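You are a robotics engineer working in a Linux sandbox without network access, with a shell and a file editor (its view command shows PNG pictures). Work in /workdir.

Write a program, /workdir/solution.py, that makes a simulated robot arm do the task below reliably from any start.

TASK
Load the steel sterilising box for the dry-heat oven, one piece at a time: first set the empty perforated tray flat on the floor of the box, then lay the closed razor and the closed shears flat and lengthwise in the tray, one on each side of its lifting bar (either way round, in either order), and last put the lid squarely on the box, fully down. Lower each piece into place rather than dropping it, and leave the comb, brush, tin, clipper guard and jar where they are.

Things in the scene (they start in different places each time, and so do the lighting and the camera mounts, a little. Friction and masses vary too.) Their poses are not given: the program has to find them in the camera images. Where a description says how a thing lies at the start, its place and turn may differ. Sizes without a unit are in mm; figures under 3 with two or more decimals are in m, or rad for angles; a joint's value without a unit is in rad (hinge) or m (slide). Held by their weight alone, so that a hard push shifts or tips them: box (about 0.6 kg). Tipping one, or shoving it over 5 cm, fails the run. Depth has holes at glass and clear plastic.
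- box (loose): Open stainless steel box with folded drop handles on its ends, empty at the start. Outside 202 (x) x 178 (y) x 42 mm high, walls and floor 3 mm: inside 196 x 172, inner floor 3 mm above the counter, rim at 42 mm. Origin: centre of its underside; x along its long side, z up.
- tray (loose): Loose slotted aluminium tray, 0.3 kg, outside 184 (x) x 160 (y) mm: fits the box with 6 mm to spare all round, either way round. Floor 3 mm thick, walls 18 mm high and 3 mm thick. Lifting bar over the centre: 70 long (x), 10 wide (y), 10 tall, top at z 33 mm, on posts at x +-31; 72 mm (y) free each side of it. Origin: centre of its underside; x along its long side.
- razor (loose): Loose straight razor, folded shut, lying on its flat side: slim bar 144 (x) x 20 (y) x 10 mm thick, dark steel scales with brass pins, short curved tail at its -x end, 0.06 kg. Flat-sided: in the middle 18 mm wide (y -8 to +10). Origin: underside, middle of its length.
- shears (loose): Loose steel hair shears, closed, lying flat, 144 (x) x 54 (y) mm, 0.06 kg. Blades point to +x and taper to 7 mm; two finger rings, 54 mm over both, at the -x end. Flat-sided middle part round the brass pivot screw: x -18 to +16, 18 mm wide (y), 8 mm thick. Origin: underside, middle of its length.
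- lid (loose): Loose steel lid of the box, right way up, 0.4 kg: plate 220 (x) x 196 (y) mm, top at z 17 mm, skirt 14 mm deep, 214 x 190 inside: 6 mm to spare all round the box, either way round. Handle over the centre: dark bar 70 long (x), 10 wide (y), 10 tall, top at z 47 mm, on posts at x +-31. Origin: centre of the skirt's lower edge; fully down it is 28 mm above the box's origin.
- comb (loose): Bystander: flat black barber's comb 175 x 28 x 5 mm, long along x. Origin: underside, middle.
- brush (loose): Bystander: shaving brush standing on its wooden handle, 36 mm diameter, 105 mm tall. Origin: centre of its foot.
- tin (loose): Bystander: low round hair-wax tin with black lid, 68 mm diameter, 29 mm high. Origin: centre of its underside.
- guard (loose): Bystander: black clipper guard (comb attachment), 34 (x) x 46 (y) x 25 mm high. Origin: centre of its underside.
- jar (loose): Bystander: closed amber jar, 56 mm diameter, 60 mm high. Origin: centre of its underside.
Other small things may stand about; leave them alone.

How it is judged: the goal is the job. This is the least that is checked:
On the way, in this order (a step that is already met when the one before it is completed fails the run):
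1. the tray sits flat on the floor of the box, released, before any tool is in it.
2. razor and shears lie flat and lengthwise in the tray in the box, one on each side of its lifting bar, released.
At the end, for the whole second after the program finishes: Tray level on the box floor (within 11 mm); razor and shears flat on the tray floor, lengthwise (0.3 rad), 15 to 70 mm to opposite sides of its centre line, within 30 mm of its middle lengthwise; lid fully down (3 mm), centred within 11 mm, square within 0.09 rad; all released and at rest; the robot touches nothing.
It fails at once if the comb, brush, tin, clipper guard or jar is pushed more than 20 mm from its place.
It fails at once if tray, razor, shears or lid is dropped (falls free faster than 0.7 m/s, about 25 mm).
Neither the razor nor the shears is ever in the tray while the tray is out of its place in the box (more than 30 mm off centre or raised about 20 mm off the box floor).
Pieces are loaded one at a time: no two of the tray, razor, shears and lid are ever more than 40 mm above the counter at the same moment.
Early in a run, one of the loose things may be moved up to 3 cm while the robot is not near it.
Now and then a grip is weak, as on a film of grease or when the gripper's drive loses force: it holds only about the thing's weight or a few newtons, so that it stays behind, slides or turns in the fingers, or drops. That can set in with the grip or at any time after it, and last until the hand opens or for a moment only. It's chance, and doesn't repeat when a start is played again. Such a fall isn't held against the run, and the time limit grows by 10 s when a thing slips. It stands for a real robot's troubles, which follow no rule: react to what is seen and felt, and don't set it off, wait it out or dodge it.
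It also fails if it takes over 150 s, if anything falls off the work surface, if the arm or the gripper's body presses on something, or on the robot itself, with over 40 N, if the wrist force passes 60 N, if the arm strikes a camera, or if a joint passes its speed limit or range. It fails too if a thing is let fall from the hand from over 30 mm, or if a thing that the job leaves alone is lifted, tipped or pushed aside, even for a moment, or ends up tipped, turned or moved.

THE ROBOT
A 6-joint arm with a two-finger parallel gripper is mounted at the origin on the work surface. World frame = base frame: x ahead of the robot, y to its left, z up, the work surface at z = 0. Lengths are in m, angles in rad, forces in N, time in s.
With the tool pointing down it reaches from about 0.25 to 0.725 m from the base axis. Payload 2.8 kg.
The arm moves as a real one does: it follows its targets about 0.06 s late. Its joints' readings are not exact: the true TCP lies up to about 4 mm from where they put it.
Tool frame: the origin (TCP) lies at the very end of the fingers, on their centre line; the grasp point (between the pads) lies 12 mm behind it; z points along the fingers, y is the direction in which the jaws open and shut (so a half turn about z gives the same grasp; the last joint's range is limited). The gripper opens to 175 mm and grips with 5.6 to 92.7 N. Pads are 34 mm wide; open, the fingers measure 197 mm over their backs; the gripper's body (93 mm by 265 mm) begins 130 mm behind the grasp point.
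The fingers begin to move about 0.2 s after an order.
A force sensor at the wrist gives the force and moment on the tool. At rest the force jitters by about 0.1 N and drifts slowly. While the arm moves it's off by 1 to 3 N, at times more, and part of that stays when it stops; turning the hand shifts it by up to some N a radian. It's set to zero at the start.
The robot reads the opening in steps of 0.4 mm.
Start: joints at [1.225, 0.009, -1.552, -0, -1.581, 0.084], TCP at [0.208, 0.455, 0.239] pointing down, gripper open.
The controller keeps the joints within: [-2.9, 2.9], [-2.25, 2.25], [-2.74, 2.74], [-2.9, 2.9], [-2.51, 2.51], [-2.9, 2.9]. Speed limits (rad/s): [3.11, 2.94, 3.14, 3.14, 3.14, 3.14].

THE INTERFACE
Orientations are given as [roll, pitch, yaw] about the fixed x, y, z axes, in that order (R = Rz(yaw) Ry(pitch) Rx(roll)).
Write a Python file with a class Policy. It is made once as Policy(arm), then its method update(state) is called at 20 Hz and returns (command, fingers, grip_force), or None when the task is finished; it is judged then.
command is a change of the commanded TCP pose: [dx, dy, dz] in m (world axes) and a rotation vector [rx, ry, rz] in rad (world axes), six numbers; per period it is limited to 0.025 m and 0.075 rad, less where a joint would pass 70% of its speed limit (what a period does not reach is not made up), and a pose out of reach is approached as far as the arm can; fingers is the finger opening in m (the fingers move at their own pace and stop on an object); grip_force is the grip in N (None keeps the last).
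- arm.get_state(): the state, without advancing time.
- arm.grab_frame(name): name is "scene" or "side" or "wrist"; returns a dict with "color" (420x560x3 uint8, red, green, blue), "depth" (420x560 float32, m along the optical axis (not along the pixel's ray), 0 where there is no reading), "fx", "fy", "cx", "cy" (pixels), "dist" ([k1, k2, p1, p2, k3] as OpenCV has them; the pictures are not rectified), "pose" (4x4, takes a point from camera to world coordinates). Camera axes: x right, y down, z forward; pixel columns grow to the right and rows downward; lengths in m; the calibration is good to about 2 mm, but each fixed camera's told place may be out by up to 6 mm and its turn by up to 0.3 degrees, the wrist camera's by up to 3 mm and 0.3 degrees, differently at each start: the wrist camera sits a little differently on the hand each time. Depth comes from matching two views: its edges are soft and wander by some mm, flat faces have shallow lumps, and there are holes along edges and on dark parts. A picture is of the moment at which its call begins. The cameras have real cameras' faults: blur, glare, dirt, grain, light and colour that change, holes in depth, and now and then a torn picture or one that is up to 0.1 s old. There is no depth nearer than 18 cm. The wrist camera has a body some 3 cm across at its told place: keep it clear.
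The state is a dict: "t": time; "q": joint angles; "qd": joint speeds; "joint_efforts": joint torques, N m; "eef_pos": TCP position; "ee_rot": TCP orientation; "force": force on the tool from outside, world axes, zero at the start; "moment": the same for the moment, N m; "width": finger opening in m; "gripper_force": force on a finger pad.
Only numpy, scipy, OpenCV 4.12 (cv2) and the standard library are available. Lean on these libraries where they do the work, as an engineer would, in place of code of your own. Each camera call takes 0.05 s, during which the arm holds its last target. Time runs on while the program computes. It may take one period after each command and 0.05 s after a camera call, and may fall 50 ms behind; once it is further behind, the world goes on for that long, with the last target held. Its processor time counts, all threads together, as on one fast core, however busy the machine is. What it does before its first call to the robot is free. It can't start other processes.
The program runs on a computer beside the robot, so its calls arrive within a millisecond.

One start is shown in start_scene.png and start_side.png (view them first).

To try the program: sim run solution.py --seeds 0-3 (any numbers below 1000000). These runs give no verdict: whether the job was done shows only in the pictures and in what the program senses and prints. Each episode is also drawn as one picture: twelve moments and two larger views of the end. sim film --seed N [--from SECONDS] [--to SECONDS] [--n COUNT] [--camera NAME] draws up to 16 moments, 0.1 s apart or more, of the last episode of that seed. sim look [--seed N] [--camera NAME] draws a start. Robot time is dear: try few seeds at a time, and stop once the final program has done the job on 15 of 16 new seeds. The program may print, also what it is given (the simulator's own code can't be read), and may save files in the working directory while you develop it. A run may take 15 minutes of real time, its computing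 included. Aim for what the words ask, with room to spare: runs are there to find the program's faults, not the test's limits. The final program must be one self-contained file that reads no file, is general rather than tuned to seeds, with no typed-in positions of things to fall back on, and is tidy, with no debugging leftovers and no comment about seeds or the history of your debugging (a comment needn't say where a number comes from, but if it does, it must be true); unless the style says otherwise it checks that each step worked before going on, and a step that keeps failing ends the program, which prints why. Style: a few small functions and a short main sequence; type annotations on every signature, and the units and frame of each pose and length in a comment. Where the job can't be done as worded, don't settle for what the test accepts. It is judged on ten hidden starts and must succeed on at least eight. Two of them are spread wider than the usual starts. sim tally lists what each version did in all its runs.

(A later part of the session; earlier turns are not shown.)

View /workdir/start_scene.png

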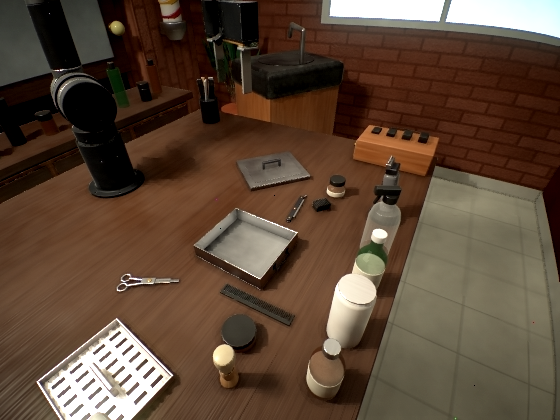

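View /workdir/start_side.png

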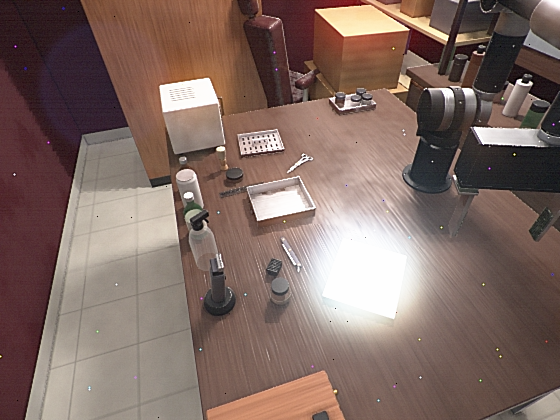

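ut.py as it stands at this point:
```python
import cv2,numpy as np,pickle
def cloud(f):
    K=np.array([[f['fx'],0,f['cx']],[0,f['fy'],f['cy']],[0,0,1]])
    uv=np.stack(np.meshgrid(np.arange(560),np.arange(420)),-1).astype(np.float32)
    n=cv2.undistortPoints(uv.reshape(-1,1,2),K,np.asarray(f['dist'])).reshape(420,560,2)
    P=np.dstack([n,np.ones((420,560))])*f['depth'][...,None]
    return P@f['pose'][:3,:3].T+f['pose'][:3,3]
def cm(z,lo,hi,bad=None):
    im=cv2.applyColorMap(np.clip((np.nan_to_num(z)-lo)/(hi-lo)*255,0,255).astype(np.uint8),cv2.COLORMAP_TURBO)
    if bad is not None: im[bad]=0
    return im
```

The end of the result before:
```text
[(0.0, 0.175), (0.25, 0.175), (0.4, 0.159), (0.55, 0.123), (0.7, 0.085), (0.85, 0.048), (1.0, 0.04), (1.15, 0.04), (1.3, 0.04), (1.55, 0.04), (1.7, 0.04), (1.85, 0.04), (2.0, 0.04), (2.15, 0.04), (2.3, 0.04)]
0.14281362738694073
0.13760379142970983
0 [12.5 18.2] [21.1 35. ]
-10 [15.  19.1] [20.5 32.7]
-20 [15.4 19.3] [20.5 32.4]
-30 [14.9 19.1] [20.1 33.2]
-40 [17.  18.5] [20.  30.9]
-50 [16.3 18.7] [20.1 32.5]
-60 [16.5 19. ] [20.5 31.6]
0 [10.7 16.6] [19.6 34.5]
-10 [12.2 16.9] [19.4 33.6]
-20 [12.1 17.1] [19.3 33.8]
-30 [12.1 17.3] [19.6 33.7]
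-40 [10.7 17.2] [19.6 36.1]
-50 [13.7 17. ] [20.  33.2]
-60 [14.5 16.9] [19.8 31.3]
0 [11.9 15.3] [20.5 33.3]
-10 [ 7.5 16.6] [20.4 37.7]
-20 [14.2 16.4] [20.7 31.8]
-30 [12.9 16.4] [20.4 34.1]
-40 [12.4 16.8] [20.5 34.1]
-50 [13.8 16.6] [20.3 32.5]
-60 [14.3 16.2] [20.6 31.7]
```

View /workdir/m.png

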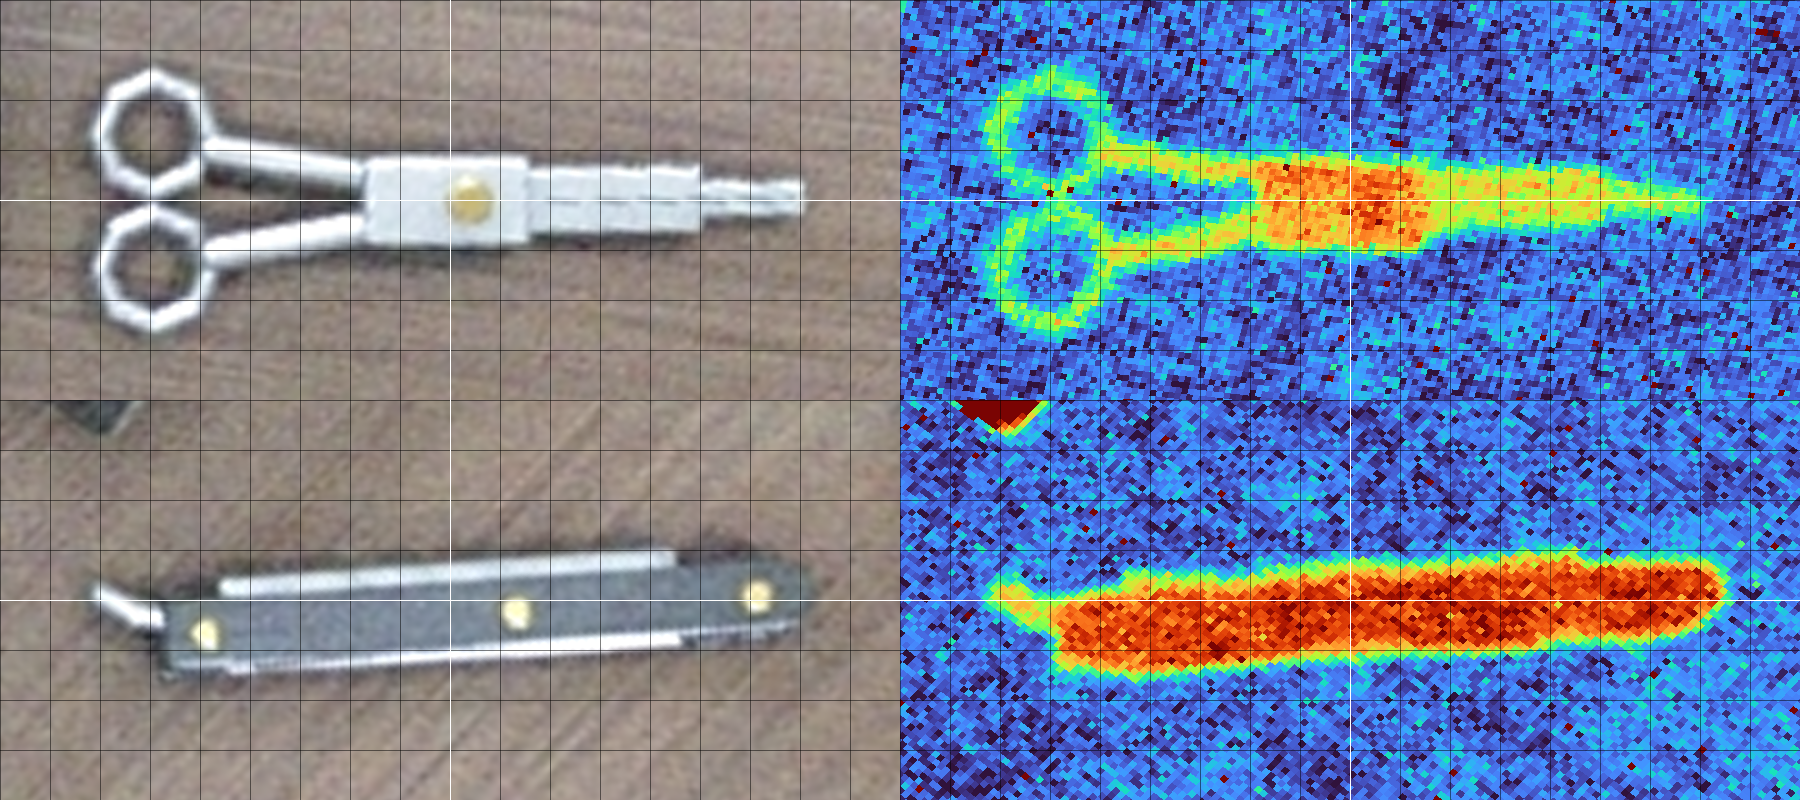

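```bash
cd /workdir; cat > solution.py <<'E'
"""Load the sterilising box: tray, razor, shears, lid.

The wrist depth camera maps the counter. Each piece is found by matching a model of its top
surface, gripped, measured again in the hand, lowered by feel and checked by sight.

Units: m, rad, N, s, unless marked mm. A pose is a 4x4 matrix, in the world frame unless noted.
The "hand" frame is the tool frame turned half about its x axis, so that its z points up.
"""
from __future__ import annotations

from dataclasses import dataclass
from typing import Any, Generator, Iterator, Sequence

import cv2
import numpy as np
from scipy import ndimage
from scipy.optimize import least_squares
from scipy.spatial.transform import Rotation

Array = np.ndarray
Steps = Generator[Array, None, Any]  # yields one TCP command per control period

PERIOD = 0.05                   # s
SPEED, TURN_SPEED = 0.40, 1.35  # peak m/s and rad/s of free moves
TWIST_LIMIT = 2.5               # rad, hand yaw relative to the arm's bearing
WIDE, NARROW = 0.175, 0.036     # m, finger openings for looking and for gripping
GRIP_FORCE = 50.0               # N
TOUCH, BUMP = 4.0, 12.0         # N, change of wrist force that means contact / a collision
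LOOK_Z, SURVEY_Z = 0.17, 0.32   # m, TCP height above the counter for close and wide pictures
FLOOR, RIM, LID_SEAT = 0.003, 0.042, 0.028  # m, heights above the box's (or tray's) origin
LANE = 0.041                    # m, tray frame y of the middle of the space beside the bar
CLEARANCE = 0.028               # m, between a carried piece and what it passes over
CELL = 0.003                    # m, cell of the height maps
HALF = 150                      # mm, half the side of a model's 1 mm grid
BELOW = 10                      # mm, how far a model's solid is continued under its origin
ATTEMPTS = 5
FLIP = np.diag([1.0, -1.0, -1.0, 1.0])  # tool frame <-> hand frame


class Setback(Exception):
    """A step did not work; the message says why."""


# ---------------------------------------------------------------- geometry

def make_pose(xyz: Sequence[float], rpy: Sequence[float] = (0, 0, 0)) -> Array:
    """Pose from a position (m) and roll, pitch, yaw (rad)."""
    pose = np.eye(4)
    pose[:3, :3], pose[:3, 3] = Rotation.from_euler("xyz", rpy).as_matrix(), xyz
    return pose


def angles(pose: Array) -> Array:
    """Roll, pitch, yaw (rad) of a pose."""
    return Rotation.from_matrix(pose[:3, :3]).as_euler("xyz")


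def at_height(pose: Array, z: float) -> Array:
    """The same pose, moved vertically to world height z (m)."""
    return make_pose((0, 0, z - pose[2, 3])) @ pose


def to_local(pose: Array, points: Array) -> Array:
    """World points (m) in the frame of a pose."""
    return (points - pose[:3, 3]) @ pose[:3, :3]


def wrap(angle: float) -> float:
    """An angle (rad) brought into [-pi, pi)."""
    return (angle + np.pi) % (2 * np.pi) - np.pi


def polar(pose: Array) -> Array:
    """Radius (m), bearing, height (m), roll, pitch and twist (yaw less bearing) of a pose."""
    (x, y, z), (roll, pitch, yaw) = pose[:3, 3], angles(pose)
    bearing = np.arctan2(y, x)
    return np.array([np.hypot(x, y), bearing, z, roll, pitch, wrap(yaw - bearing)])


def route(start: Array, goal: Array, bow: float = 0.0) -> Array:
    """Rows of world x, y, z, roll, pitch, yaw round the base, bowed towards it by `bow` (m)."""
    radius, bearing, z, roll, pitch, twist = np.linspace(polar(start), polar(goal), 41).T
    radius = radius - bow * np.sin(np.linspace(0, np.pi, 41))
    return np.column_stack([radius * np.cos(bearing), radius * np.sin(bearing), z,
                            roll, pitch, bearing + twist])


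def either_end(pose: Array, yaw: float) -> Array:
    """The pose or its half turn: the one nearer to world `yaw` (rad) that the wrist reaches."""
    return min((pose, pose @ make_pose((0, 0, 0), (0, 0, np.pi))),
               key=lambda p: (abs(polar(p)[5]) > TWIST_LIMIT, abs(wrap(angles(p)[2] - yaw))))


# ---------------------------------------------------------------- models

@dataclass(eq=False)
class Model:
    """A piece as seen from above. Grids are in its own frame, 1 mm a cell, centred on it."""
    name: str
    top: Array          # mm, height of the top surface; 0 outside the outline
    distance: Array     # mm, signed distance to the solid under that surface, as [z, y, x]
    zones: Array        # 1 top of the grip, 2 other flat tops, 3 free border round the grip
    templates: list[tuple[float, Array, Array]]  # world yaw (rad), relief (m), outline mask
    edge_z: float       # m, height at which the outline is taken
    grip_z: float       # m, height of the TCP when gripping
    grip_width: float   # m
    size: Array         # m, half length and half width


def block(x0: int, x1: int, y0: int, y1: int, height: float) -> Array:
    """Top surface of a block; all in mm, in the piece's frame."""
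    top = np.zeros((2 * HALF, 2 * HALF), np.float32)
    top[HALF + y0:HALF + y1, HALF + x0:HALF + x1] = height
    return top


def wire(points: Sequence[Sequence[float]], width: float, height: float) -> Array:
    """Top surface of a rod through x, y points; all in mm, in the piece's frame."""
    off_line = np.ones((2 * HALF, 2 * HALF), np.uint8)
    cv2.polylines(off_line, [np.floor(np.add(points, HALF)).astype(np.int32)], False, 0)
    return np.float32(height * (ndimage.distance_transform_edt(off_line) < width / 2))


def basin(half_x: int, half_y: int, height: float) -> Array:
    """Top surface of an open box with 3 mm walls and floor; all in mm, in its own frame."""
    return (block(-half_x, half_x, -half_y, half_y, height)
            - block(3 - half_x, half_x - 3, 3 - half_y, half_y - 3, height - 3))


def relief(heights: Array) -> Array:
    """How far (m) the narrow features of a height map stand above what they rest on."""
    return cv2.morphologyEx(heights, cv2.MORPH_TOPHAT, np.ones((11, 11), np.uint8))


def make_templates(top: Array, size: Array) -> list[tuple[float, Array, Array]]:
    """Relief and outline of a top surface (mm) at each yaw, at the height maps' scale."""
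    half = int(np.hypot(*size) / CELL) + 7
    span = np.pi if np.array_equal(top, top[::-1, ::-1]) else 2 * np.pi
    smooth, templates = cv2.GaussianBlur(top, (0, 0), 1.7) / 1000, []
    for yaw in np.arange(0, span - 1e-6, np.radians(5)):
        warp = cv2.getRotationMatrix2D((HALF - 0.5,) * 2, -np.degrees(yaw), 0.001 / CELL)
        warp[:, 2] += half - (HALF - 0.5)
        heights = cv2.warpAffine(smooth, warp, (2 * half + 1,) * 2)
        mask = ndimage.binary_dilation(heights > 0.001, iterations=2)
        templates.append((yaw, relief(heights), np.float32(mask)))
    return templates


def make_model(name: str, parts: list[Array], edge_z: float, grip_z: float = 0.0,
               grip_width: float = 0.0) -> Model:
    """Build a model from the top surfaces (mm) of its parts; the other lengths are in m."""
    top = np.max(parts, axis=0)
    size = (np.abs(np.argwhere(top > 0) - HALF + 0.5).max(axis=0)[::-1] + 0.5) / 1000
    layers = np.arange(-BELOW, top.max() + 12)[:, None, None] + 0.5
    solid = (layers < top) & (top > 0)
    distance = np.where(solid, 0.5 - ndimage.distance_transform_edt(solid),
                        ndimage.distance_transform_edt(~solid) - 0.5).astype(np.float32)
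    flat = (ndimage.morphological_gradient(top, 5) == 0) & (top > 0)
    gap = ndimage.distance_transform_edt(top < top.max())
    zones = np.select([flat & (gap == 0), (gap > 4) & (gap < 8) & (top < top.max() - 5), flat],
                      [1, 3, 2])
    return Model(name, top, distance, zones, make_templates(top, size),
                 edge_z, grip_z, grip_width, size)


def shears_half(side: int) -> list[Array]:
    """Finger ring and shank (mm, shears' frame) on the +y or -y side."""
    ring = [(-60 + 10.5 * np.cos(a), side * 13.5 + 10.5 * np.sin(a))
            for a in np.linspace(0, 2 * np.pi, 9)]
    return [wire(ring, 4, 5), wire([(-49, side * 10.5), (-18, side * 5.5)], 5, 6)]


BOX = make_model("box", [basin(101, 89, 42)], 0.026)
TRAY = make_model("tray", [basin(92, 80, 18), block(-35, 35, -5, 5, 33)], 0.009, 0.012, 0.010)
LID = make_model("lid", [block(-110, 110, -98, 98, 17), block(-35, 35, -5, 5, 47)],
                 0.009, 0.026, 0.010)
RAZOR = make_model("razor", [block(-57, 70, -8, 8, 10), block(-45, 45, -8, 10, 10),
                             block(70, 72, -4, 4, 10), wire([(-57, 1), (-70, 8)], 4, 7)],
                   0.005, 0.001, 0.018)
SHEARS = make_model("shears", [block(-18, 16, -9, 9, 8), block(16, 51, -6, 6, 6),
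                               block(51, 72, -3, 3, 5), *shears_half(1), *shears_half(-1)],
                    0.0035, 0.001, 0.018)
TOOLS = (RAZOR, SHEARS)


# ---------------------------------------------------------------- perception

@dataclass
class View:
    """Depth points and the camera's position; m, world frame."""
    points: Array
    camera: Array


def make_view(frames: list[dict], hand: Array, width: float) -> View:
    """Points of wrist frames taken at rest, less those on the fingers (`width` m apart)."""
    frame = frames[-1]
    depths = np.array([f["depth"] for f in frames])
    depth = np.where(depths.min(axis=0) > 0, depths.mean(axis=0), depths.max(axis=0))
    rows, cols = np.nonzero(depth)
    if rows.size < 1000:
        raise Setback("the wrist camera gives no depth")
    matrix = np.array([[frame["fx"], 0, frame["cx"]], [0, frame["fy"], frame["cy"]], [0, 0, 1]])
    pixels = np.column_stack([cols, rows]).astype(np.float32)[:, None]
    rays = cv2.undistortPoints(pixels, matrix, np.asarray(frame["dist"]))[:, 0]
    points = np.column_stack([rays, np.ones(len(rays))]) * depth[rows, cols, None]
    points = points @ frame["pose"][:3, :3].T + frame["pose"][:3, 3]
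    x, y, z = to_local(hand, points).T
    finger = (abs(x) < 0.024) & (abs(abs(y) - width / 2 - 0.01) < 0.014) & (z > -0.012)
    return View(points[~finger], frame["pose"][:3, 3])


def fit_plane(xy: Array, z: Array, gates: Sequence[float]) -> Array:
    """Slopes in x and y, and offset, of the plane that most points fit as the gate narrows."""
    design, plane = np.column_stack([xy, np.ones(len(z))]), np.array([0, 0, np.median(z)])
    for gate in gates:
        near = abs(design @ plane - z) < gate
        if near.sum() > 20:
            plane = np.linalg.lstsq(design[near], z[near], rcond=None)[0]
    return plane


def levelled(view: View) -> View:
    """The view with its heights measured from the counter as it shows in that view."""
    low = view.points[abs(view.points[:, 2]) < 0.013][::15]
    if len(low) < 100:
        raise Setback("the counter is not in sight")
    plane = fit_plane(low[:, :2], low[:, 2], (0.003, 0.002, 0.0015, 0.0015))
    points = view.points.copy()
    points[:, 2] -= points[:, :2] @ plane[:2] + plane[2]
    return View(points[points[:, 2] > -0.01], view.camera)


def height_map(points: Array) -> tuple[Array, Array]:
    """Mean height (m) per cell as [y, x], small holes filled; world x, y of the first cell."""
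    corner = points[:, :2].min(axis=0)
    col, row = np.rint((points[:, :2] - corner) / CELL).astype(int).T
    shape = (row.max() + 1, col.max() + 1)
    count, total = (np.bincount(row * shape[1] + col, w, np.prod(shape)).reshape(shape)
                    for w in (None, points[:, 2]))
    gap, nearest = ndimage.distance_transform_edt(count == 0, return_indices=True)
    return np.float32((total / np.maximum(count, 1))[tuple(nearest)] * (gap < 8)), corner


def detect(model: Model, heights: Array, corner: Array) -> list[tuple[float, Array]]:
    """The three best matches in a height map, as (share of relief explained, level pose)."""
    seen = np.minimum(relief(heights), 1.3 * model.templates[0][1].max())
    scores = np.array([
        (2 * cv2.filter2D(seen, -1, shape, borderType=cv2.BORDER_CONSTANT)
         - cv2.filter2D(seen ** 2, -1, mask, borderType=cv2.BORDER_CONSTANT)) / (shape ** 2).sum()
        for _, shape, mask in model.templates])
    best, matches = scores.max(axis=0), []
    for _ in range(3):
        row, col = np.unravel_index(best.argmax(), best.shape)
        x, y = corner + CELL * np.array([col, row])
        yaw = model.templates[scores[:, row, col].argmax()][0]
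        matches.append((float(best[row, col]), make_pose((x, y, 0), (0, 0, yaw))))
        cv2.circle(best, (int(col), int(row)), 20, -1.0, cv2.FILLED)
    return matches


def lookup(grid: Array, local: Array) -> Array:
    """Values of a model's grid under points (m) given in the model's frame."""
    col, row = np.clip(np.floor(local[:, :2] * 1000).astype(int) + HALF, 0, 2 * HALF - 1).T
    return grid[row, col]


def rest_on_points(model: Model, pose: Array, points: Array) -> Array:
    """The pose raised and tilted so that the model's flat tops meet the points over them."""
    local = to_local(pose, points)
    local = local[np.isin(lookup(model.zones, local), (1, 2)) & (abs(local[:, 2]) < 0.11)]
    if len(local) < 50:
        return pose
    along, across, lift = fit_plane(local[:, :2], local[:, 2] - lookup(model.top, local) / 1000,
                                    (0.02, 0.01, 0.005, 0.003))
    roll = 0.0 if model in TOOLS else np.arctan(across)
    return pose @ make_pose((0, 0, lift), (roll, -np.arctan(along), 0))


def align(model: Model, pose: Array, view: View, free: list[int], scale: float) -> Array:
    """Improve a pose: points on the piece pull its surface, rays that pass it push it aside.

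    `free` picks from x, y, z, roll, pitch, yaw in the piece's frame; `scale` (mm) is the
    distance from the surface beyond which a point loses its pull.
    """
    def distance(points: Array) -> Array:  # piece's frame, mm in and out
        index = points[:, ::-1] + (BELOW - 0.5, HALF - 0.5, HALF - 0.5)
        return ndimage.map_coordinates(model.distance, index.T, order=1, mode="nearest")

    def change(values: Array) -> Array:  # mm, and units of 0.01 rad
        full = np.zeros(6)
        full[free] = values
        return make_pose(full[:3], full[3:] / 100)

    def residuals(values: Array) -> Array:
        step = change(values)
        return np.concatenate([distance(to_local(step, on)),
                               np.minimum(distance(to_local(step, past)), 0), 0.2 * values])

    local, eye = to_local(pose, view.points), to_local(pose, view.camera)
    high, flat = local[:, 2] > model.edge_z, lookup(model.zones, local) == 2
    on = 1000 * local[(high & ~flat) | (flat & (np.arange(len(local)) % 7 == 0))]
    low = local[~high]
    past = 1000 * (eye + (low - eye) * (model.edge_z - eye[2]) / (low[:, 2:] - eye[2]))
    on, past = (p[abs(distance(p)) < 3 * scale] for p in (on, past))
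    on, past = (p[::1 + len(p) // 4000] for p in (on, past))
    step = change(least_squares(residuals, np.zeros(len(free)), loss="cauchy", f_scale=scale,
                                max_nfev=12, ftol=1e-4).x)
    step[:3, 3] /= 1000
    return pose @ step


def agreement(model: Model, pose: Array, points: Array) -> float:
    """Share of the points that bear the pose out, in the model's least supported zone."""
    local = to_local(pose, points)
    zone, z = lookup(model.zones, local), 1000 * local[:, 2]
    good = np.where(zone == 3, z < model.top.max() - 4, abs(z - lookup(model.top, local)) < 3.5)
    return min(good[zone == k].sum() / max((zone == k).sum(), 30)
               for k in (1, 2, 3) if (model.zones == k).sum() > 30)


def refine(model: Model, pose: Array, view: View, held: bool = False) -> Array | None:
    """The piece's exact pose, starting from a rough one; None if the view does not show it."""
    near = (abs(to_local(pose, view.points)[:, :2]) < model.size + 0.04).all(axis=1)
    view = View(view.points[near], view.camera)
    free = [0, 1, 2, 4] if held else [0, 1, 2, 4, 5] if model in TOOLS else [0, 1, 2, 3, 4, 5]
    pose = rest_on_points(model, pose, view.points)
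    for scale in (3.0, 1.5, 1.0):
        pose = align(model, pose, view, free, scale)
    return pose if agreement(model, pose, view.points) > 0.6 else None


def find(model: Model, view: View) -> Array | None:
    """The piece's pose, wherever it lies in the view; None if it is not there."""
    for score, rough in detect(model, *height_map(view.points)):
        if score > 0.3 and (pose := refine(model, rough, view)) is not None:
            return pose
    return None
E
cat > t2.py <<'E'
import time;t=time.time()
from solution import *
import solution as S,pickle,glob
print('init',time.time()-t);np.set_printoptions(precision=3,suppress=True,linewidth=200)
ag=S.agreement;L=[0]
def a2(*a): L[0]=ag(*a);return 1
S.agreement=a2
for fn in sorted(glob.glob('d/s*')):
  o,_,_=pickle.load(open(fn,'rb'))
  V=[levelled(make_view(f,make_pose(s['eef_pos'],s['ee_rot'])@FLIP,s['width'])) for f,s in o]
  t=time.time();hm=height_map(np.vstack([v.points for v in V[:5]]))
  D={m:detect(m,*hm) for m in (BOX,TRAY,LID,RAZOR,SHEARS)};print(fn,time.time()-t)
  for m,d in D.items():
    print(m.name,[(round(s,2),p[:2,3]) for s,p in d])
    for i,v in enumerate(V):
      if (np.linalg.norm(v.points[:,:2]-d[0][1][:2,3],axis=1)<.07).sum()<5000: continue
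      t=time.time();s,p=detect(m,*height_map(v.points))[0];p=refine(m,p,v)
      print('   ',i,round(s,2),round(L[0],2),(p[:3,3]*1e3).round(1),angles(p),round(time.time()-t,2))
E
OMP_NUM_THREADS=1 python3 t2.py
```

```text
init 2.6984503269195557
d/s1799216544.534.pkl 2.1686336994171143
box [(0.14, array([0.614, 0.112])), (0.12, array([ 0.572, -0.443])), (0.11, array([ 0.731, -0.077]))]
    0 0.12 0.95 [413.4  24.4  -3.2] [ 0.001 -0.003  1.137] 0.21
    1 0.2 0.96 [609.8 112.3  -3. ] [-0.001  0.001  2.706] 0.21
    2 0.15 0.95 [611.5 114.1  -3. ] [-0.001 -0.     2.706] 0.2
    3 0.18 0.99 [627.1 110.6  -3. ] [-0.001  0.001  2.704] 0.23
    6 0.14 0.99 [ 518.4 -248.7   -3.1] [ 0.001 -0.001  1.135] 0.15
tray [(0.63, array([0.557, 0.343])), (0.62, array([ 0.557, -0.059])), (0.32, array([ 0.083, -0.557]))]
    0 0.62 0.81 [554.9 340.2  15.1] [-0.    -0.     0.783] 0.26
    1 0.64 0.89 [556.4 345.1  15.2] [-0.   -0.    0.78] 0.23
    2 0.34 0.21 [539.4 330.   15.2] [ 0.    -0.009  1.222] 0.19
lid [(0.66, array([0.557, 0.343])), (0.38, array([ 0.083, -0.557])), (0.22, array([0.59 , 0.484]))]
    0 0.52 0.82 [557.1 342.4   0.9] [-0.    -0.001  0.757] 0.25
    1 0.69 0.92 [557.1 345.3   1. ] [-0.    -0.001  0.76 ] 0.25
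    2 0.35 0.48 [547.5 352.8   1.5] [ 0.    -0.01   1.277] 0.23
razor [(0.95, array([ 0.512, -0.299])), (0.71, array([ 0.422, -0.545])), (0.7, array([ 0.485, -0.44 ]))]
    2 0.92 1.0 [ 512.2 -300.    -0.2] [-0.    -0.002  2.56 ] 0.25
    3 0.94 0.99 [ 513.7 -298.8   -0.2] [-0.    -0.001  2.542] 0.31
    4 0.94 0.99 [ 516.6 -299.2   -0.3] [0.    0.003 2.548] 0.32
    5 0.91 0.98 [ 505.6 -293.3   -0.1] [ 0.    -0.003 -0.556] 0.26
shears [(0.74, array([0.404, 0.142])), (0.62, array([ 0.743, -0.05 ])), (0.53, array([0.536, 0.052]))]
d/s1799216544.999.pkl 2.181623697280884
box [(0.14, array([0.436, 0.492])), (0.12, array([0.547, 0.552])), (0.1, array([0.637, 0.528]))]
    0 0.22 0.99 [542.3 180.5  -3.1] [-0.    -0.     2.881] 0.28
    1 0.23 0.99 [410.1 404.   -2.9] [0.    0.001 1.309] 0.23
tray [(0.67, array([0.574, 0.36 ])), (0.38, array([ 0.565, -0.015])), (0.32, array([ 0.091, -0.558]))]
    0 0.58 0.67 [572.9 357.8   0. ] [-0.001  0.     1.311] 0.27
    1 0.7 1.0 [572.2 361.8   0. ] [0.001 0.001 1.31 ] 0.24
    2 0.3 0.0 [423.1 250.7  -2.8] [ 0.004 -0.002  2.177] 0.2
lid [(0.37, array([ 0.091, -0.558])), (0.35, array([ 0.571, -0.015])), (0.34, array([0.574, 0.363]))]
    4 0.37 0.25 [ 105.3 -556.1  -17. ] [ 0.001 -0.001  0.012] 0.28
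razor [(0.88, array([ 0.409, -0.24 ])), (0.67, array([ 0.544, -0.417])), (0.66, array([0.406, 0.27 ]))]
    2 0.91 0.99 [ 410.1 -240.5   -0. ] [ 0.    -0.003 -0.443] 0.26
shears [(0.7, array([0.412, 0.264])), (0.61, array([0.736, 0.03 ])), (0.48, array([0.61 , 0.447]))]
    0 0.49 0.65 [252.7 473.3   0.4] [ 0.001 -0.071 -2.108] 0.34
    2 0.83 0.99 [414.7 264.7  -0. ] [-0.     0.001 -0.977] 0.26
d/s1799216545.123.pkl 2.202463150024414
box [(0.17, array([0.489, 0.509])), (0.13, array([0.549, 0.494])), (0.13, array([0.426, 0.527]))]
    0 0.19 0.95 [636.  303.3  -3.1] [ 0.002 -0.001  2.883] 0.24
    1 0.18 0.99 [512.3 516.9  -3. ] [-0.     0.001  1.309] 0.21
tray [(0.57, array([0.459, 0.335])), (0.46, array([ 0.471, -0.4  ])), (0.32, array([0.609, 0.242]))]
    0 0.26 0.0 [608.6 237.5  -3. ] [0.    0.002 1.741] 0.26
    1 0.69 0.83 [458.9 334.4   0.1] [-0.001  0.     1.306] 0.24
    2 0.43 0.43 [442.4 327.9  -0.1] [-0.002  0.     1.309] 0.19
lid [(0.5, array([ 0.465, -0.397])), (0.3, array([ 0.099, -0.556])), (0.23, array([0.732, 0.326]))]
    3 0.72 0.49 [ 464.5 -398.4    0.9] [0.001 0.    2.45 ] 0.25
    4 0.33 0.25 [  99.5 -553.7  -17.2] [ 0.002 -0.004  0.03 ] 0.26
    5 0.34 0.0 [ 588.  -221.6  -16.9] [-0.001 -0.001  0.895] 0.2
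razor [(0.95, array([ 0.579, -0.226])), (0.7, array([0.612, 0.227])), (0.68, array([0.531, 0.002]))]
    2 0.93 1.0 [ 577.2 -227.8   -0.1] [-0.    -0.002 -2.349] 0.25
    3 0.94 0.99 [ 580.1 -225.9   -0.3] [-0.    -0.001 -2.33 ] 0.32
    4 0.95 0.99 [ 583.2 -224.8   -0.3] [-0.    -0.003 -2.338] 0.33
    5 0.93 1.0 [ 583.3 -223.9   -0.1] [-0.    -0.003 -2.346] 0.26
    6 0.69 0.54 [ 603.1 -203.8   -2.5] [-0.002  0.126  0.857] 0.23
shears [(0.87, array([0.612, 0.227])), (0.63, array([ 0.708, -0.13 ])), (0.5, array([ 0.477, -0.406]))]
    0 0.84 0.98 [609.4 225.6  -0.1] [ 0.    -0.002  1.732] 0.37
    1 0.82 0.98 [610.3 227.4  -0. ] [ 0.    -0.004  1.722] 0.34
    2 0.82 0.98 [611.5 230.2  -0.1] [-0.    -0.001  1.732] 0.28
    6 0.71 0.99 [611.5 230.6  -0.2] [-0.    -0.004  1.738] 0.25
```

```bash
cd /workdir; cat > t3.py <<'E'
from solution import *
from ut import cm
import pickle,glob
out=[]
for fn in sorted(glob.glob('d/s*')):
  o,_,_=pickle.load(open(fn,'rb'))
  V=[levelled(make_view(f,make_pose(s['eef_pos'],s['ee_rot'])@FLIP,s['width'])) for f,s in o]
  h,c=height_map(np.vstack([v.points for v in V[:5]]))
  out.append(cv2.resize(cm(relief(h),0,.045)[:,20:],(600,1100),interpolation=0))
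cv2.imwrite('m.png',np.hstack(out))
print(BOX.templates[0][1].max(),BOX.templates[3][1].max(),TRAY.templates[0][1].max())
E
python3 t3.py
```

View /workdir/m.png

```text
0.025898369 0.027045364 0.029876152
```

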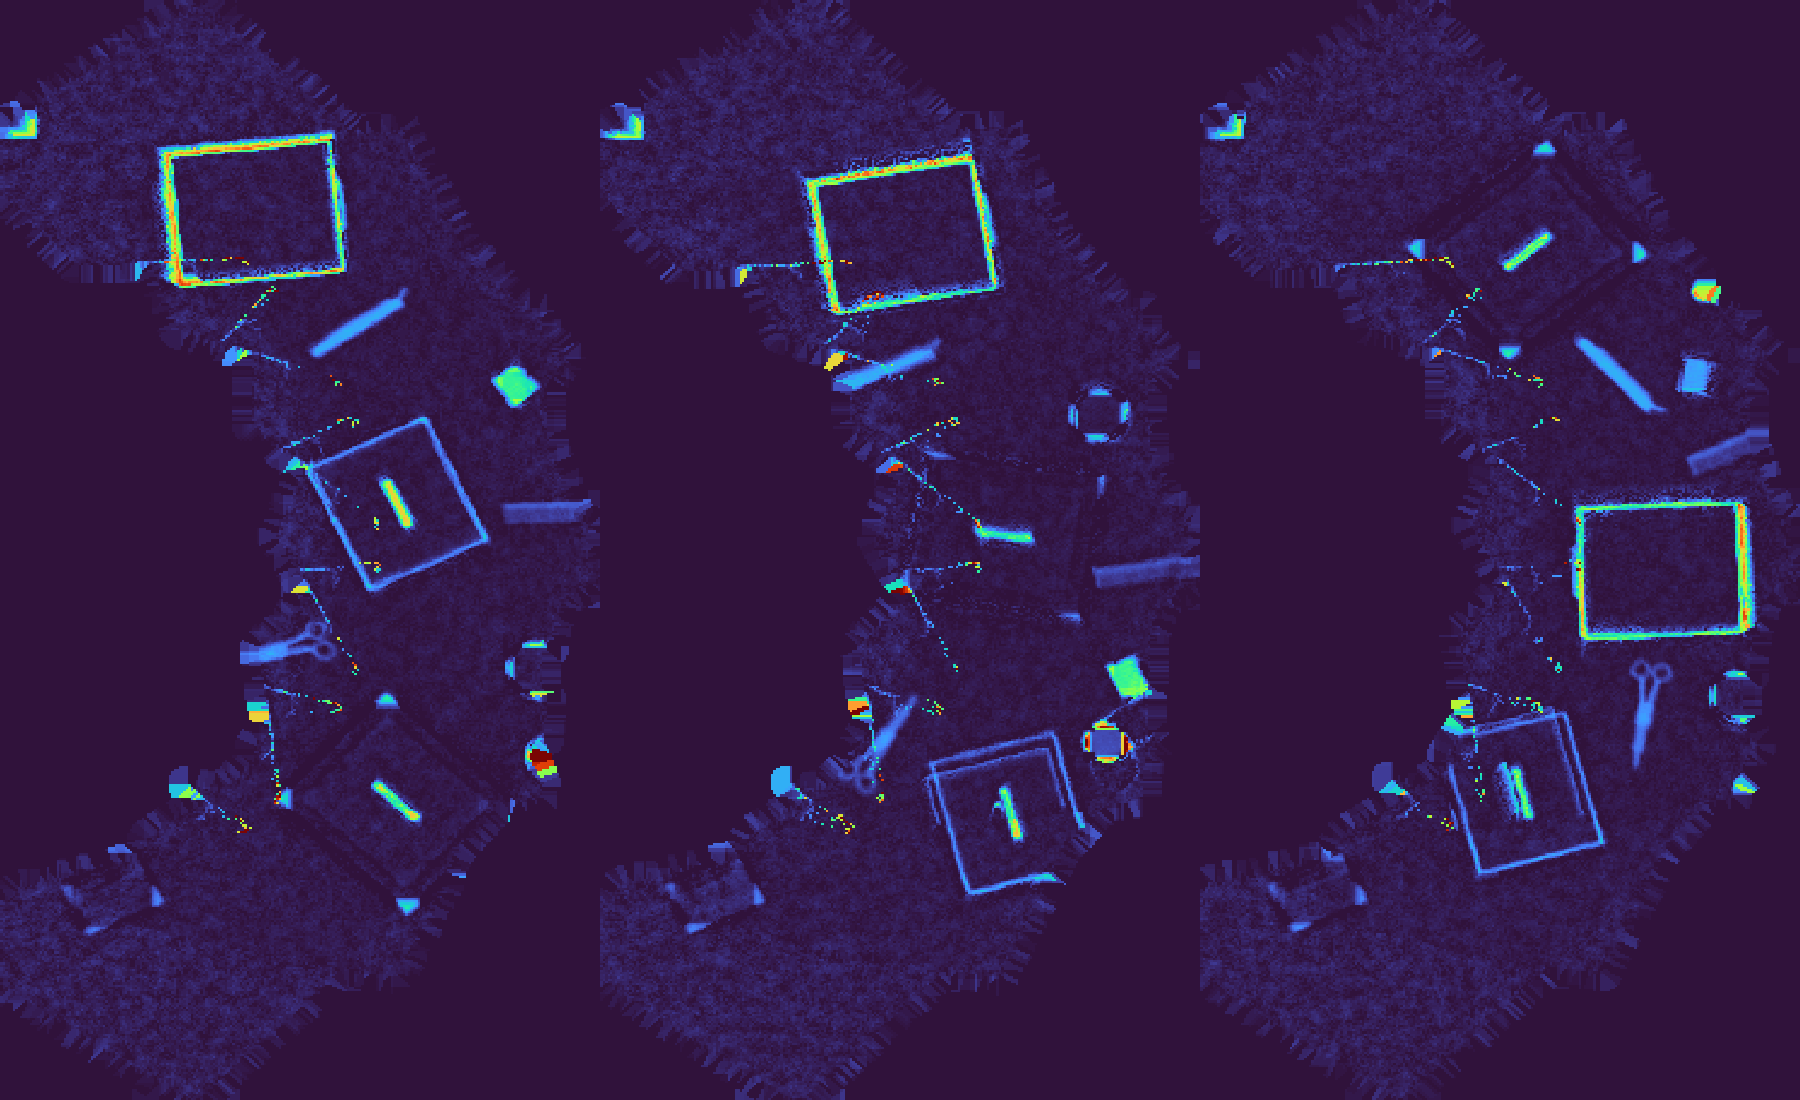

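```bash
cd /workdir; python3 - <<'E'
s=open('solution.py').read()
def rep(a,b):
    global s
    assert s.count(a)==1,a
    s=s.replace(a,b)
rep('''    """How far (m) the narrow features of a height map stand above what they rest on."""
    return cv2.morphologyEx(heights, cv2.MORPH_TOPHAT, np.ones((11, 11), np.uint8))
''','''    """How far (m) narrow features stand above what they rest on, plus a trace of broad ones."""
    narrow = cv2.morphologyEx(heights, cv2.MORPH_TOPHAT, np.ones((11, 11), np.uint8))
    return cv2.GaussianBlur(narrow + 0.25 * np.clip(heights, 0, 0.012), (0, 0), 0.6)
''')
rep('''def basin(half_x: int, half_y: int, height: float) -> Array:
    """Top surface of an open box with 3 mm walls and floor; all in mm, in its own frame."""''','''def walls(half_x: int, half_y: int, height: float) -> Array:
    """Top surface of four 3 mm walls; all in mm, in the piece's frame."""''')
rep("half_y - 3, height - 3))","half_y - 3, height))")
rep('''[basin(101, 89, 42)]''','[walls(101, 89, 42)]')
rep('''[basin(92, 80, 18), block(-35, 35, -5, 5, 33)], 0.009, 0.012, 0.010)''','''[walls(92, 80, 18), block(-92, 92, -80, 80, 3),
                           block(-35, 35, -5, 5, 33)], 0.009, 0.012, 0.010)''')
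rep('''    zones = np.select([flat & (gap == 0), (gap > 4) & (gap < 8) & (top < top.max() - 5), flat],
                      [1, 3, 2])
''','''    border = (gap > 5) & (gap < 9) & (top < top.max() - 5)
    thin = (top > 1000 * edge_z) & ~ndimage.binary_dilation(flat, np.ones((7, 7)))
    thin |= (top > 1000 * edge_z) & (ndimage.grey_opening(top, 5) < top - 5)
    zones = np.select([flat & (gap == 0), border, flat, thin], [PEAK, BORDER, FLAT, THIN])
''')
rep("# 1 top of the grip, 2 other flat tops, 3 free border round the grip","# PEAK, FLAT, BORDER, THIN or 0")
rep('''ATTEMPTS = 5
''','''PEAK, FLAT, BORDER, THIN = 1, 2, 3, 4  # model zones: highest top, other tops, round it, ridges
ATTEMPTS = 5
''')
rep("local), (1, 2))","local), (PEAK, FLAT))")
rep("local) == 2\n","local) == FLAT\n")
rep('''    rows, cols = np.nonzero(depth)
''','''    jump = ndimage.maximum_filter(depth, 5) - ndimage.minimum_filter(depth + (depth == 0), 5)
    rows, cols = np.nonzero((depth > 0) & (jump < 0.06))
''')
rep('''    finger = (abs(x) < 0.024) & (abs(abs(y) - width / 2 - 0.01) < 0.014) & (z > -0.012)
''','''    finger = (abs(x) < 0.024) & (abs(abs(y) - width / 2 - 0.01) < 0.014) & (z > -0.012)
''')
rep('''        (2 * cv2.filter2D(seen, -1, shape, borderType=cv2.BORDER_CONSTANT)
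         - cv2.filter2D(seen ** 2, -1, mask, borderType=cv2.BORDER_CONSTANT)) / (shape ** 2).sum()
''','''        2 * cv2.filter2D(seen, -1, shape, borderType=cv2.BORDER_CONSTANT)
        / (cv2.filter2D(seen ** 2, -1, mask, borderType=cv2.BORDER_CONSTANT) + (shape ** 2).sum())
''')
rep("seen = np.minimum(relief(heights), 1.3 * model.templates[0][1].max())","seen = np.minimum(relief(heights), 2 * model.templates[0][1].max())")
rep("(share of relief explained, level pose)","(similarity up to 1, level pose)")
rep('''    zone, z = lookup(model.zones, local), 1000 * local[:, 2]
    good = np.where(zone == 3, z < model.top.max() - 4, abs(z - lookup(model.top, local)) < 3.5)
    return min(good[zone == k].sum() / max((zone == k).sum(), 30)
               for k in (1, 2, 3) if (model.zones == k).sum() > 30)
''','''    cell = np.clip(np.floor(local[:, :2] * 500).astype(int) + HALF // 2, 0, HALF - 1) @ (HALF, 1)
    highest = np.full(HALF ** 2, -np.inf)  # mm, per 2 mm cell
    np.maximum.at(highest, cell, 1000 * local[:, 2])
    zone, z = lookup(model.zones, local), highest[cell]
    good = np.select([zone == BORDER, zone == THIN],
                     [z < model.top.max() - 4, z > 1000 * model.edge_z],
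                     abs(z - lookup(model.top, local)) < 3.5)
    return min(good[zone == k].sum() / max((zone == k).sum(), 30)
               for k in (PEAK, FLAT, BORDER, THIN) if (model.zones == k).sum() > 30)
''')
rep('''    free = [0, 1, 2, 4] if held else [0, 1, 2, 4, 5] if model in TOOLS else [0, 1, 2, 3, 4, 5]
''','''    free = ([0, 1, 2, 4] if held else [0, 1, 5] if model is BOX
            else [0, 1, 2, 4, 5] if model in TOOLS else [0, 1, 2, 3, 4, 5])
''')
open('solution.py','w').write(s)
E
OMP_NUM_THREADS=1 python3 t2.py; python3 -c "
from solution import *
from ut import cm
cv2.imwrite('m.png',np.hstack([cm(m.zones,0,4) for m in (BOX,TRAY,LID,RAZOR,SHEARS)]))"
```

View /workdir/m.png

```text
init 2.6545400619506836
d/s1799216544.534.pkl 2.171086072921753
box [(0.72, array([ 0.383, -0.449])), (0.55, array([ 0.443, -0.455])), (0.55, array([ 0.323, -0.446]))]
    3 0.64 0.98 [ 382.2 -448.3    0. ] [0.    0.    3.039] 0.21
    4 0.67 1.0 [ 384.8 -449.2    0. ] [0.    0.    3.039] 0.24
    5 0.59 0.81 [ 398.7 -437.5    0. ] [0.   0.   1.47] 0.2
tray [(0.94, array([ 0.557, -0.059])), (0.79, array([0.557, 0.343])), (0.6, array([ 0.083, -0.557]))]
    1 0.86 0.97 [555.8 -58.1   0.1] [-0.     0.     1.129] 0.23
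    2 0.9 0.97 [557.4 -56.7   0. ] [-0.    -0.001  1.131] 0.22
    3 0.9 0.93 [559.8 -56.    0. ] [ 0.001 -0.002  1.125] 0.25
    4 0.84 0.96 [561.9 -57.2  -0.1] [-0.001  0.     1.121] 0.25
    6 0.86 0.99 [557.5 -56.2  -0. ] [ 0.    -0.     1.124] 0.19
lid [(0.93, array([0.557, 0.346])), (0.79, array([ 0.557, -0.059])), (0.63, array([ 0.083, -0.557]))]
    0 0.92 0.93 [557.  342.2   0.8] [-0.    -0.002  0.756] 0.27
    1 0.92 0.95 [556.8 345.    0.9] [-0.    -0.002  0.76 ] 0.25
    2 0.77 0.56 [560.2 -58.  -14.3] [0.012 0.001 1.141] 0.2
razor [(0.98, array([ 0.512, -0.299])), (0.85, array([ 0.482, -0.458])), (0.84, array([0.551, 0.34 ]))]
    2 0.97 0.99 [ 511.8 -299.8   -0.2] [-0.    -0.     2.562] 0.24
    3 0.98 0.97 [ 514.3 -299.2   -0.2] [-0.    -0.001  2.542] 0.3
    4 0.98 0.99 [ 516.3 -299.1   -0.3] [0.    0.004 2.551] 0.33
    5 0.97 0.0 [ 505.5 -293.4   -0.1] [ 0.    -0.003 -0.555] 0.25
shears [(0.91, array([0.404, 0.142])), (0.8, array([ 0.458, -0.095])), (0.8, array([ 0.659, -0.023]))]
d/s1799216544.999.pkl 2.068545341491699
box [(0.77, array([ 0.439, -0.423])), (0.57, array([ 0.373, -0.411])), (0.55, array([ 0.502, -0.435]))]
    3 0.64 0.76 [ 448.7 -435.1    0. ] [0.  0.  1.4] 0.21
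    4 0.64 0.53 [ 426.1 -428.2    0. ] [0.    0.    1.396] 0.21
    5 0.58 0.83 [ 455.3 -410.4    0. ] [0.    0.    1.402] 0.21
tray [(0.87, array([0.574, 0.36 ])), (0.76, array([ 0.562, -0.018])), (0.6, array([0.448, 0.06 ]))]
    0 0.88 0.92 [572.9 357.6   0.2] [-0.002 -0.001  1.309] 0.25
    1 0.9 0.92 [572.2 361.9   0. ] [0.   0.   1.31] 0.22
    2 0.8 0.01 [563.7 -17.   15.4] [0.001 0.001 0.167] 0.22
lid [(0.9, array([ 0.571, -0.015])), (0.78, array([0.574, 0.363])), (0.63, array([0.448, 0.057]))]
    1 0.89 0.97 [562.5 -20.2   1. ] [0.    0.001 0.157] 0.25
    2 0.92 0.96 [563.3 -16.8   1.1] [0.001 0.003 0.155] 0.21
    3 0.92 0.98 [566.  -12.8   1. ] [0.001 0.002 0.153] 0.23
    6 0.78 1.0 [563.8 -16.6   1.1] [0.001 0.004 0.151] 0.19
razor [(0.97, array([ 0.409, -0.24 ])), (0.88, array([ 0.451, -0.336])), (0.84, array([ 0.565, -0.018]))]
    2 0.97 0.0 [ 409.6 -240.2    0.1] [ 0.    -0.004 -0.443] 0.24
shears [(0.95, array([0.415, 0.261])), (0.8, array([0.61 , 0.447])), (0.77, array([0.736, 0.03 ]))]
    0 0.89 0.57 [412.2 258.8   0.2] [-0.    -0.    -0.971] 0.32
    1 0.9 0.72 [413.  261.1  -0.1] [-0.     0.002 -0.971] 0.3
    2 0.95 0.71 [414.6 264.7   0.1] [-0.     0.003 -0.98 ] 0.25
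d/s1799216545.123.pkl 2.04215669631958
box [(0.76, array([0.633, 0.032])), (0.53, array([0.573, 0.035])), (0.53, array([0.693, 0.029]))]
    1 0.63 0.97 [630.2  30.7   0. ] [ 0.     0.    -0.043] 0.23
    2 0.64 0.99 [631.9  33.1   0. ] [ 0.     0.    -0.034] 0.2
    3 0.58 0.94 [633.9  35.    0. ] [ 0.    0.   -0.04] 0.22
    6 0.5 0.98 [632.   33.2   0. ] [0.    0.    3.098] 0.16
tray [(0.85, array([0.459, 0.335])), (0.78, array([ 0.465, -0.397])), (0.63, array([ 0.558, -0.25 ]))]
    0 0.92 0.95 [459.1 331.    0.1] [0.    0.    1.312] 0.23
    1 0.9 0.98 [458.9 334.5   0.1] [-0.001 -0.001  1.305] 0.24
    2 0.78 0.96 [442.5 327.8  -0.1] [-0.002  0.002  1.309] 0.2
lid [(0.96, array([ 0.465, -0.397])), (0.73, array([0.459, 0.335])), (0.66, array([0.534, 0.089]))]
    3 0.94 0.94 [ 464.2 -398.4    0.9] [ 0.002 -0.001  2.45 ] 0.21
    4 0.96 0.95 [ 467.4 -396.6    0.8] [ 0.001 -0.     2.447] 0.26
    5 0.89 1.0 [ 467.9 -396.1    0.9] [-0.001 -0.003  2.445] 0.2
razor [(0.98, array([ 0.579, -0.226])), (0.85, array([0.585, 0.119])), (0.84, array([ 0.651, -0.055]))]
    2 0.98 0.98 [ 577.3 -228.    -0.1] [-0.    -0.001 -2.34 ] 0.24
    3 0.98 0.91 [ 580.5 -225.5   -0.3] [ 0.     0.002 -2.338] 0.3
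    4 0.98 0.7 [ 583.2 -224.8   -0.3] [-0.    -0.003 -2.338] 0.31
    5 0.97 0.0 [ 583.2 -224.    -0.2] [-0.    -0.004 -2.345] 0.24
    6 0.84 0.0 [ 605.2 -201.7   -2.8] [-0.003  0.12   0.851] 0.21
shears [(0.96, array([0.612, 0.227])), (0.79, array([ 0.333, -0.394])), (0.79, array([ 0.483, -0.529]))]
    0 0.95 0.94 [609.5 225.7  -0.1] [ 0.    -0.003  1.731] 0.34
    1 0.95 0.83 [610.4 227.1  -0. ] [ 0.    -0.004  1.726] 0.32
    2 0.95 0.79 [611.5 230.1   0. ] [-0.    -0.     1.731] 0.25
    6 0.89 0.95 [611.5 230.4  -0.2] [-0.    -0.004  1.741] 0.22
```

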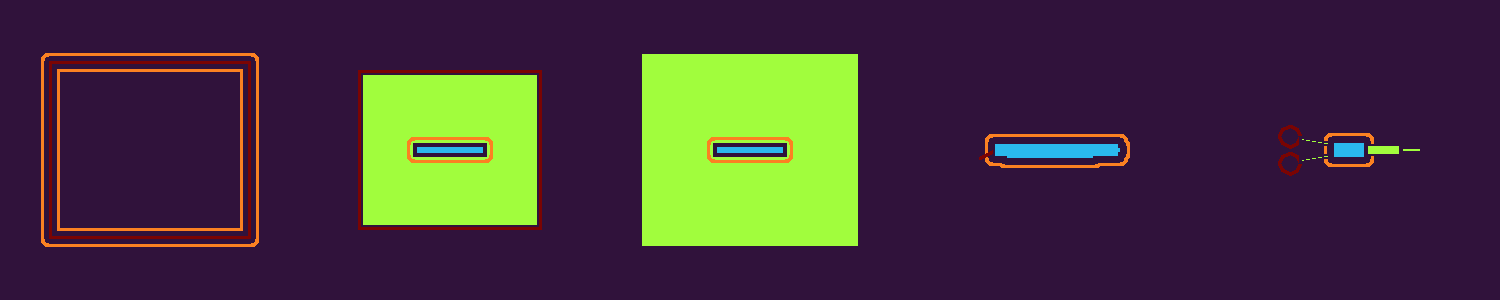

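```bash
cd /workdir; cat > t3.py <<'E'
from solution import *
from ut import cm
import pickle,glob
out=[]
for fn in sorted(glob.glob('d/s*'))[:2]:
  o,_,_=pickle.load(open(fn,'rb'));r=[]
  V=[levelled(make_view(f,make_pose(s['eef_pos'],s['ee_rot'])@FLIP,s['width'])) for f,s in o]
  for v in V[4:6]:
    h,c=height_map(v.points[(abs(v.points[:,:2]-(.42,-.44))<.17).all(1)]);H=np.zeros((120,120));H[:h.shape[0],:h.shape[1]]=relief(h)
    r.append(cv2.resize(cm(H,0,.045),(600,600),interpolation=0))
  r.append(cv2.resize(cm(np.pad(BOX.templates[len(out)*2][1],(0,120-len(BOX.templates[0][1]))),0,.045),(600,600),interpolation=0))
  out.append(np.hstack(r))
cv2.imwrite('m.png',np.vstack(out))
E
python3 t3.py
```

View /workdir/m.png

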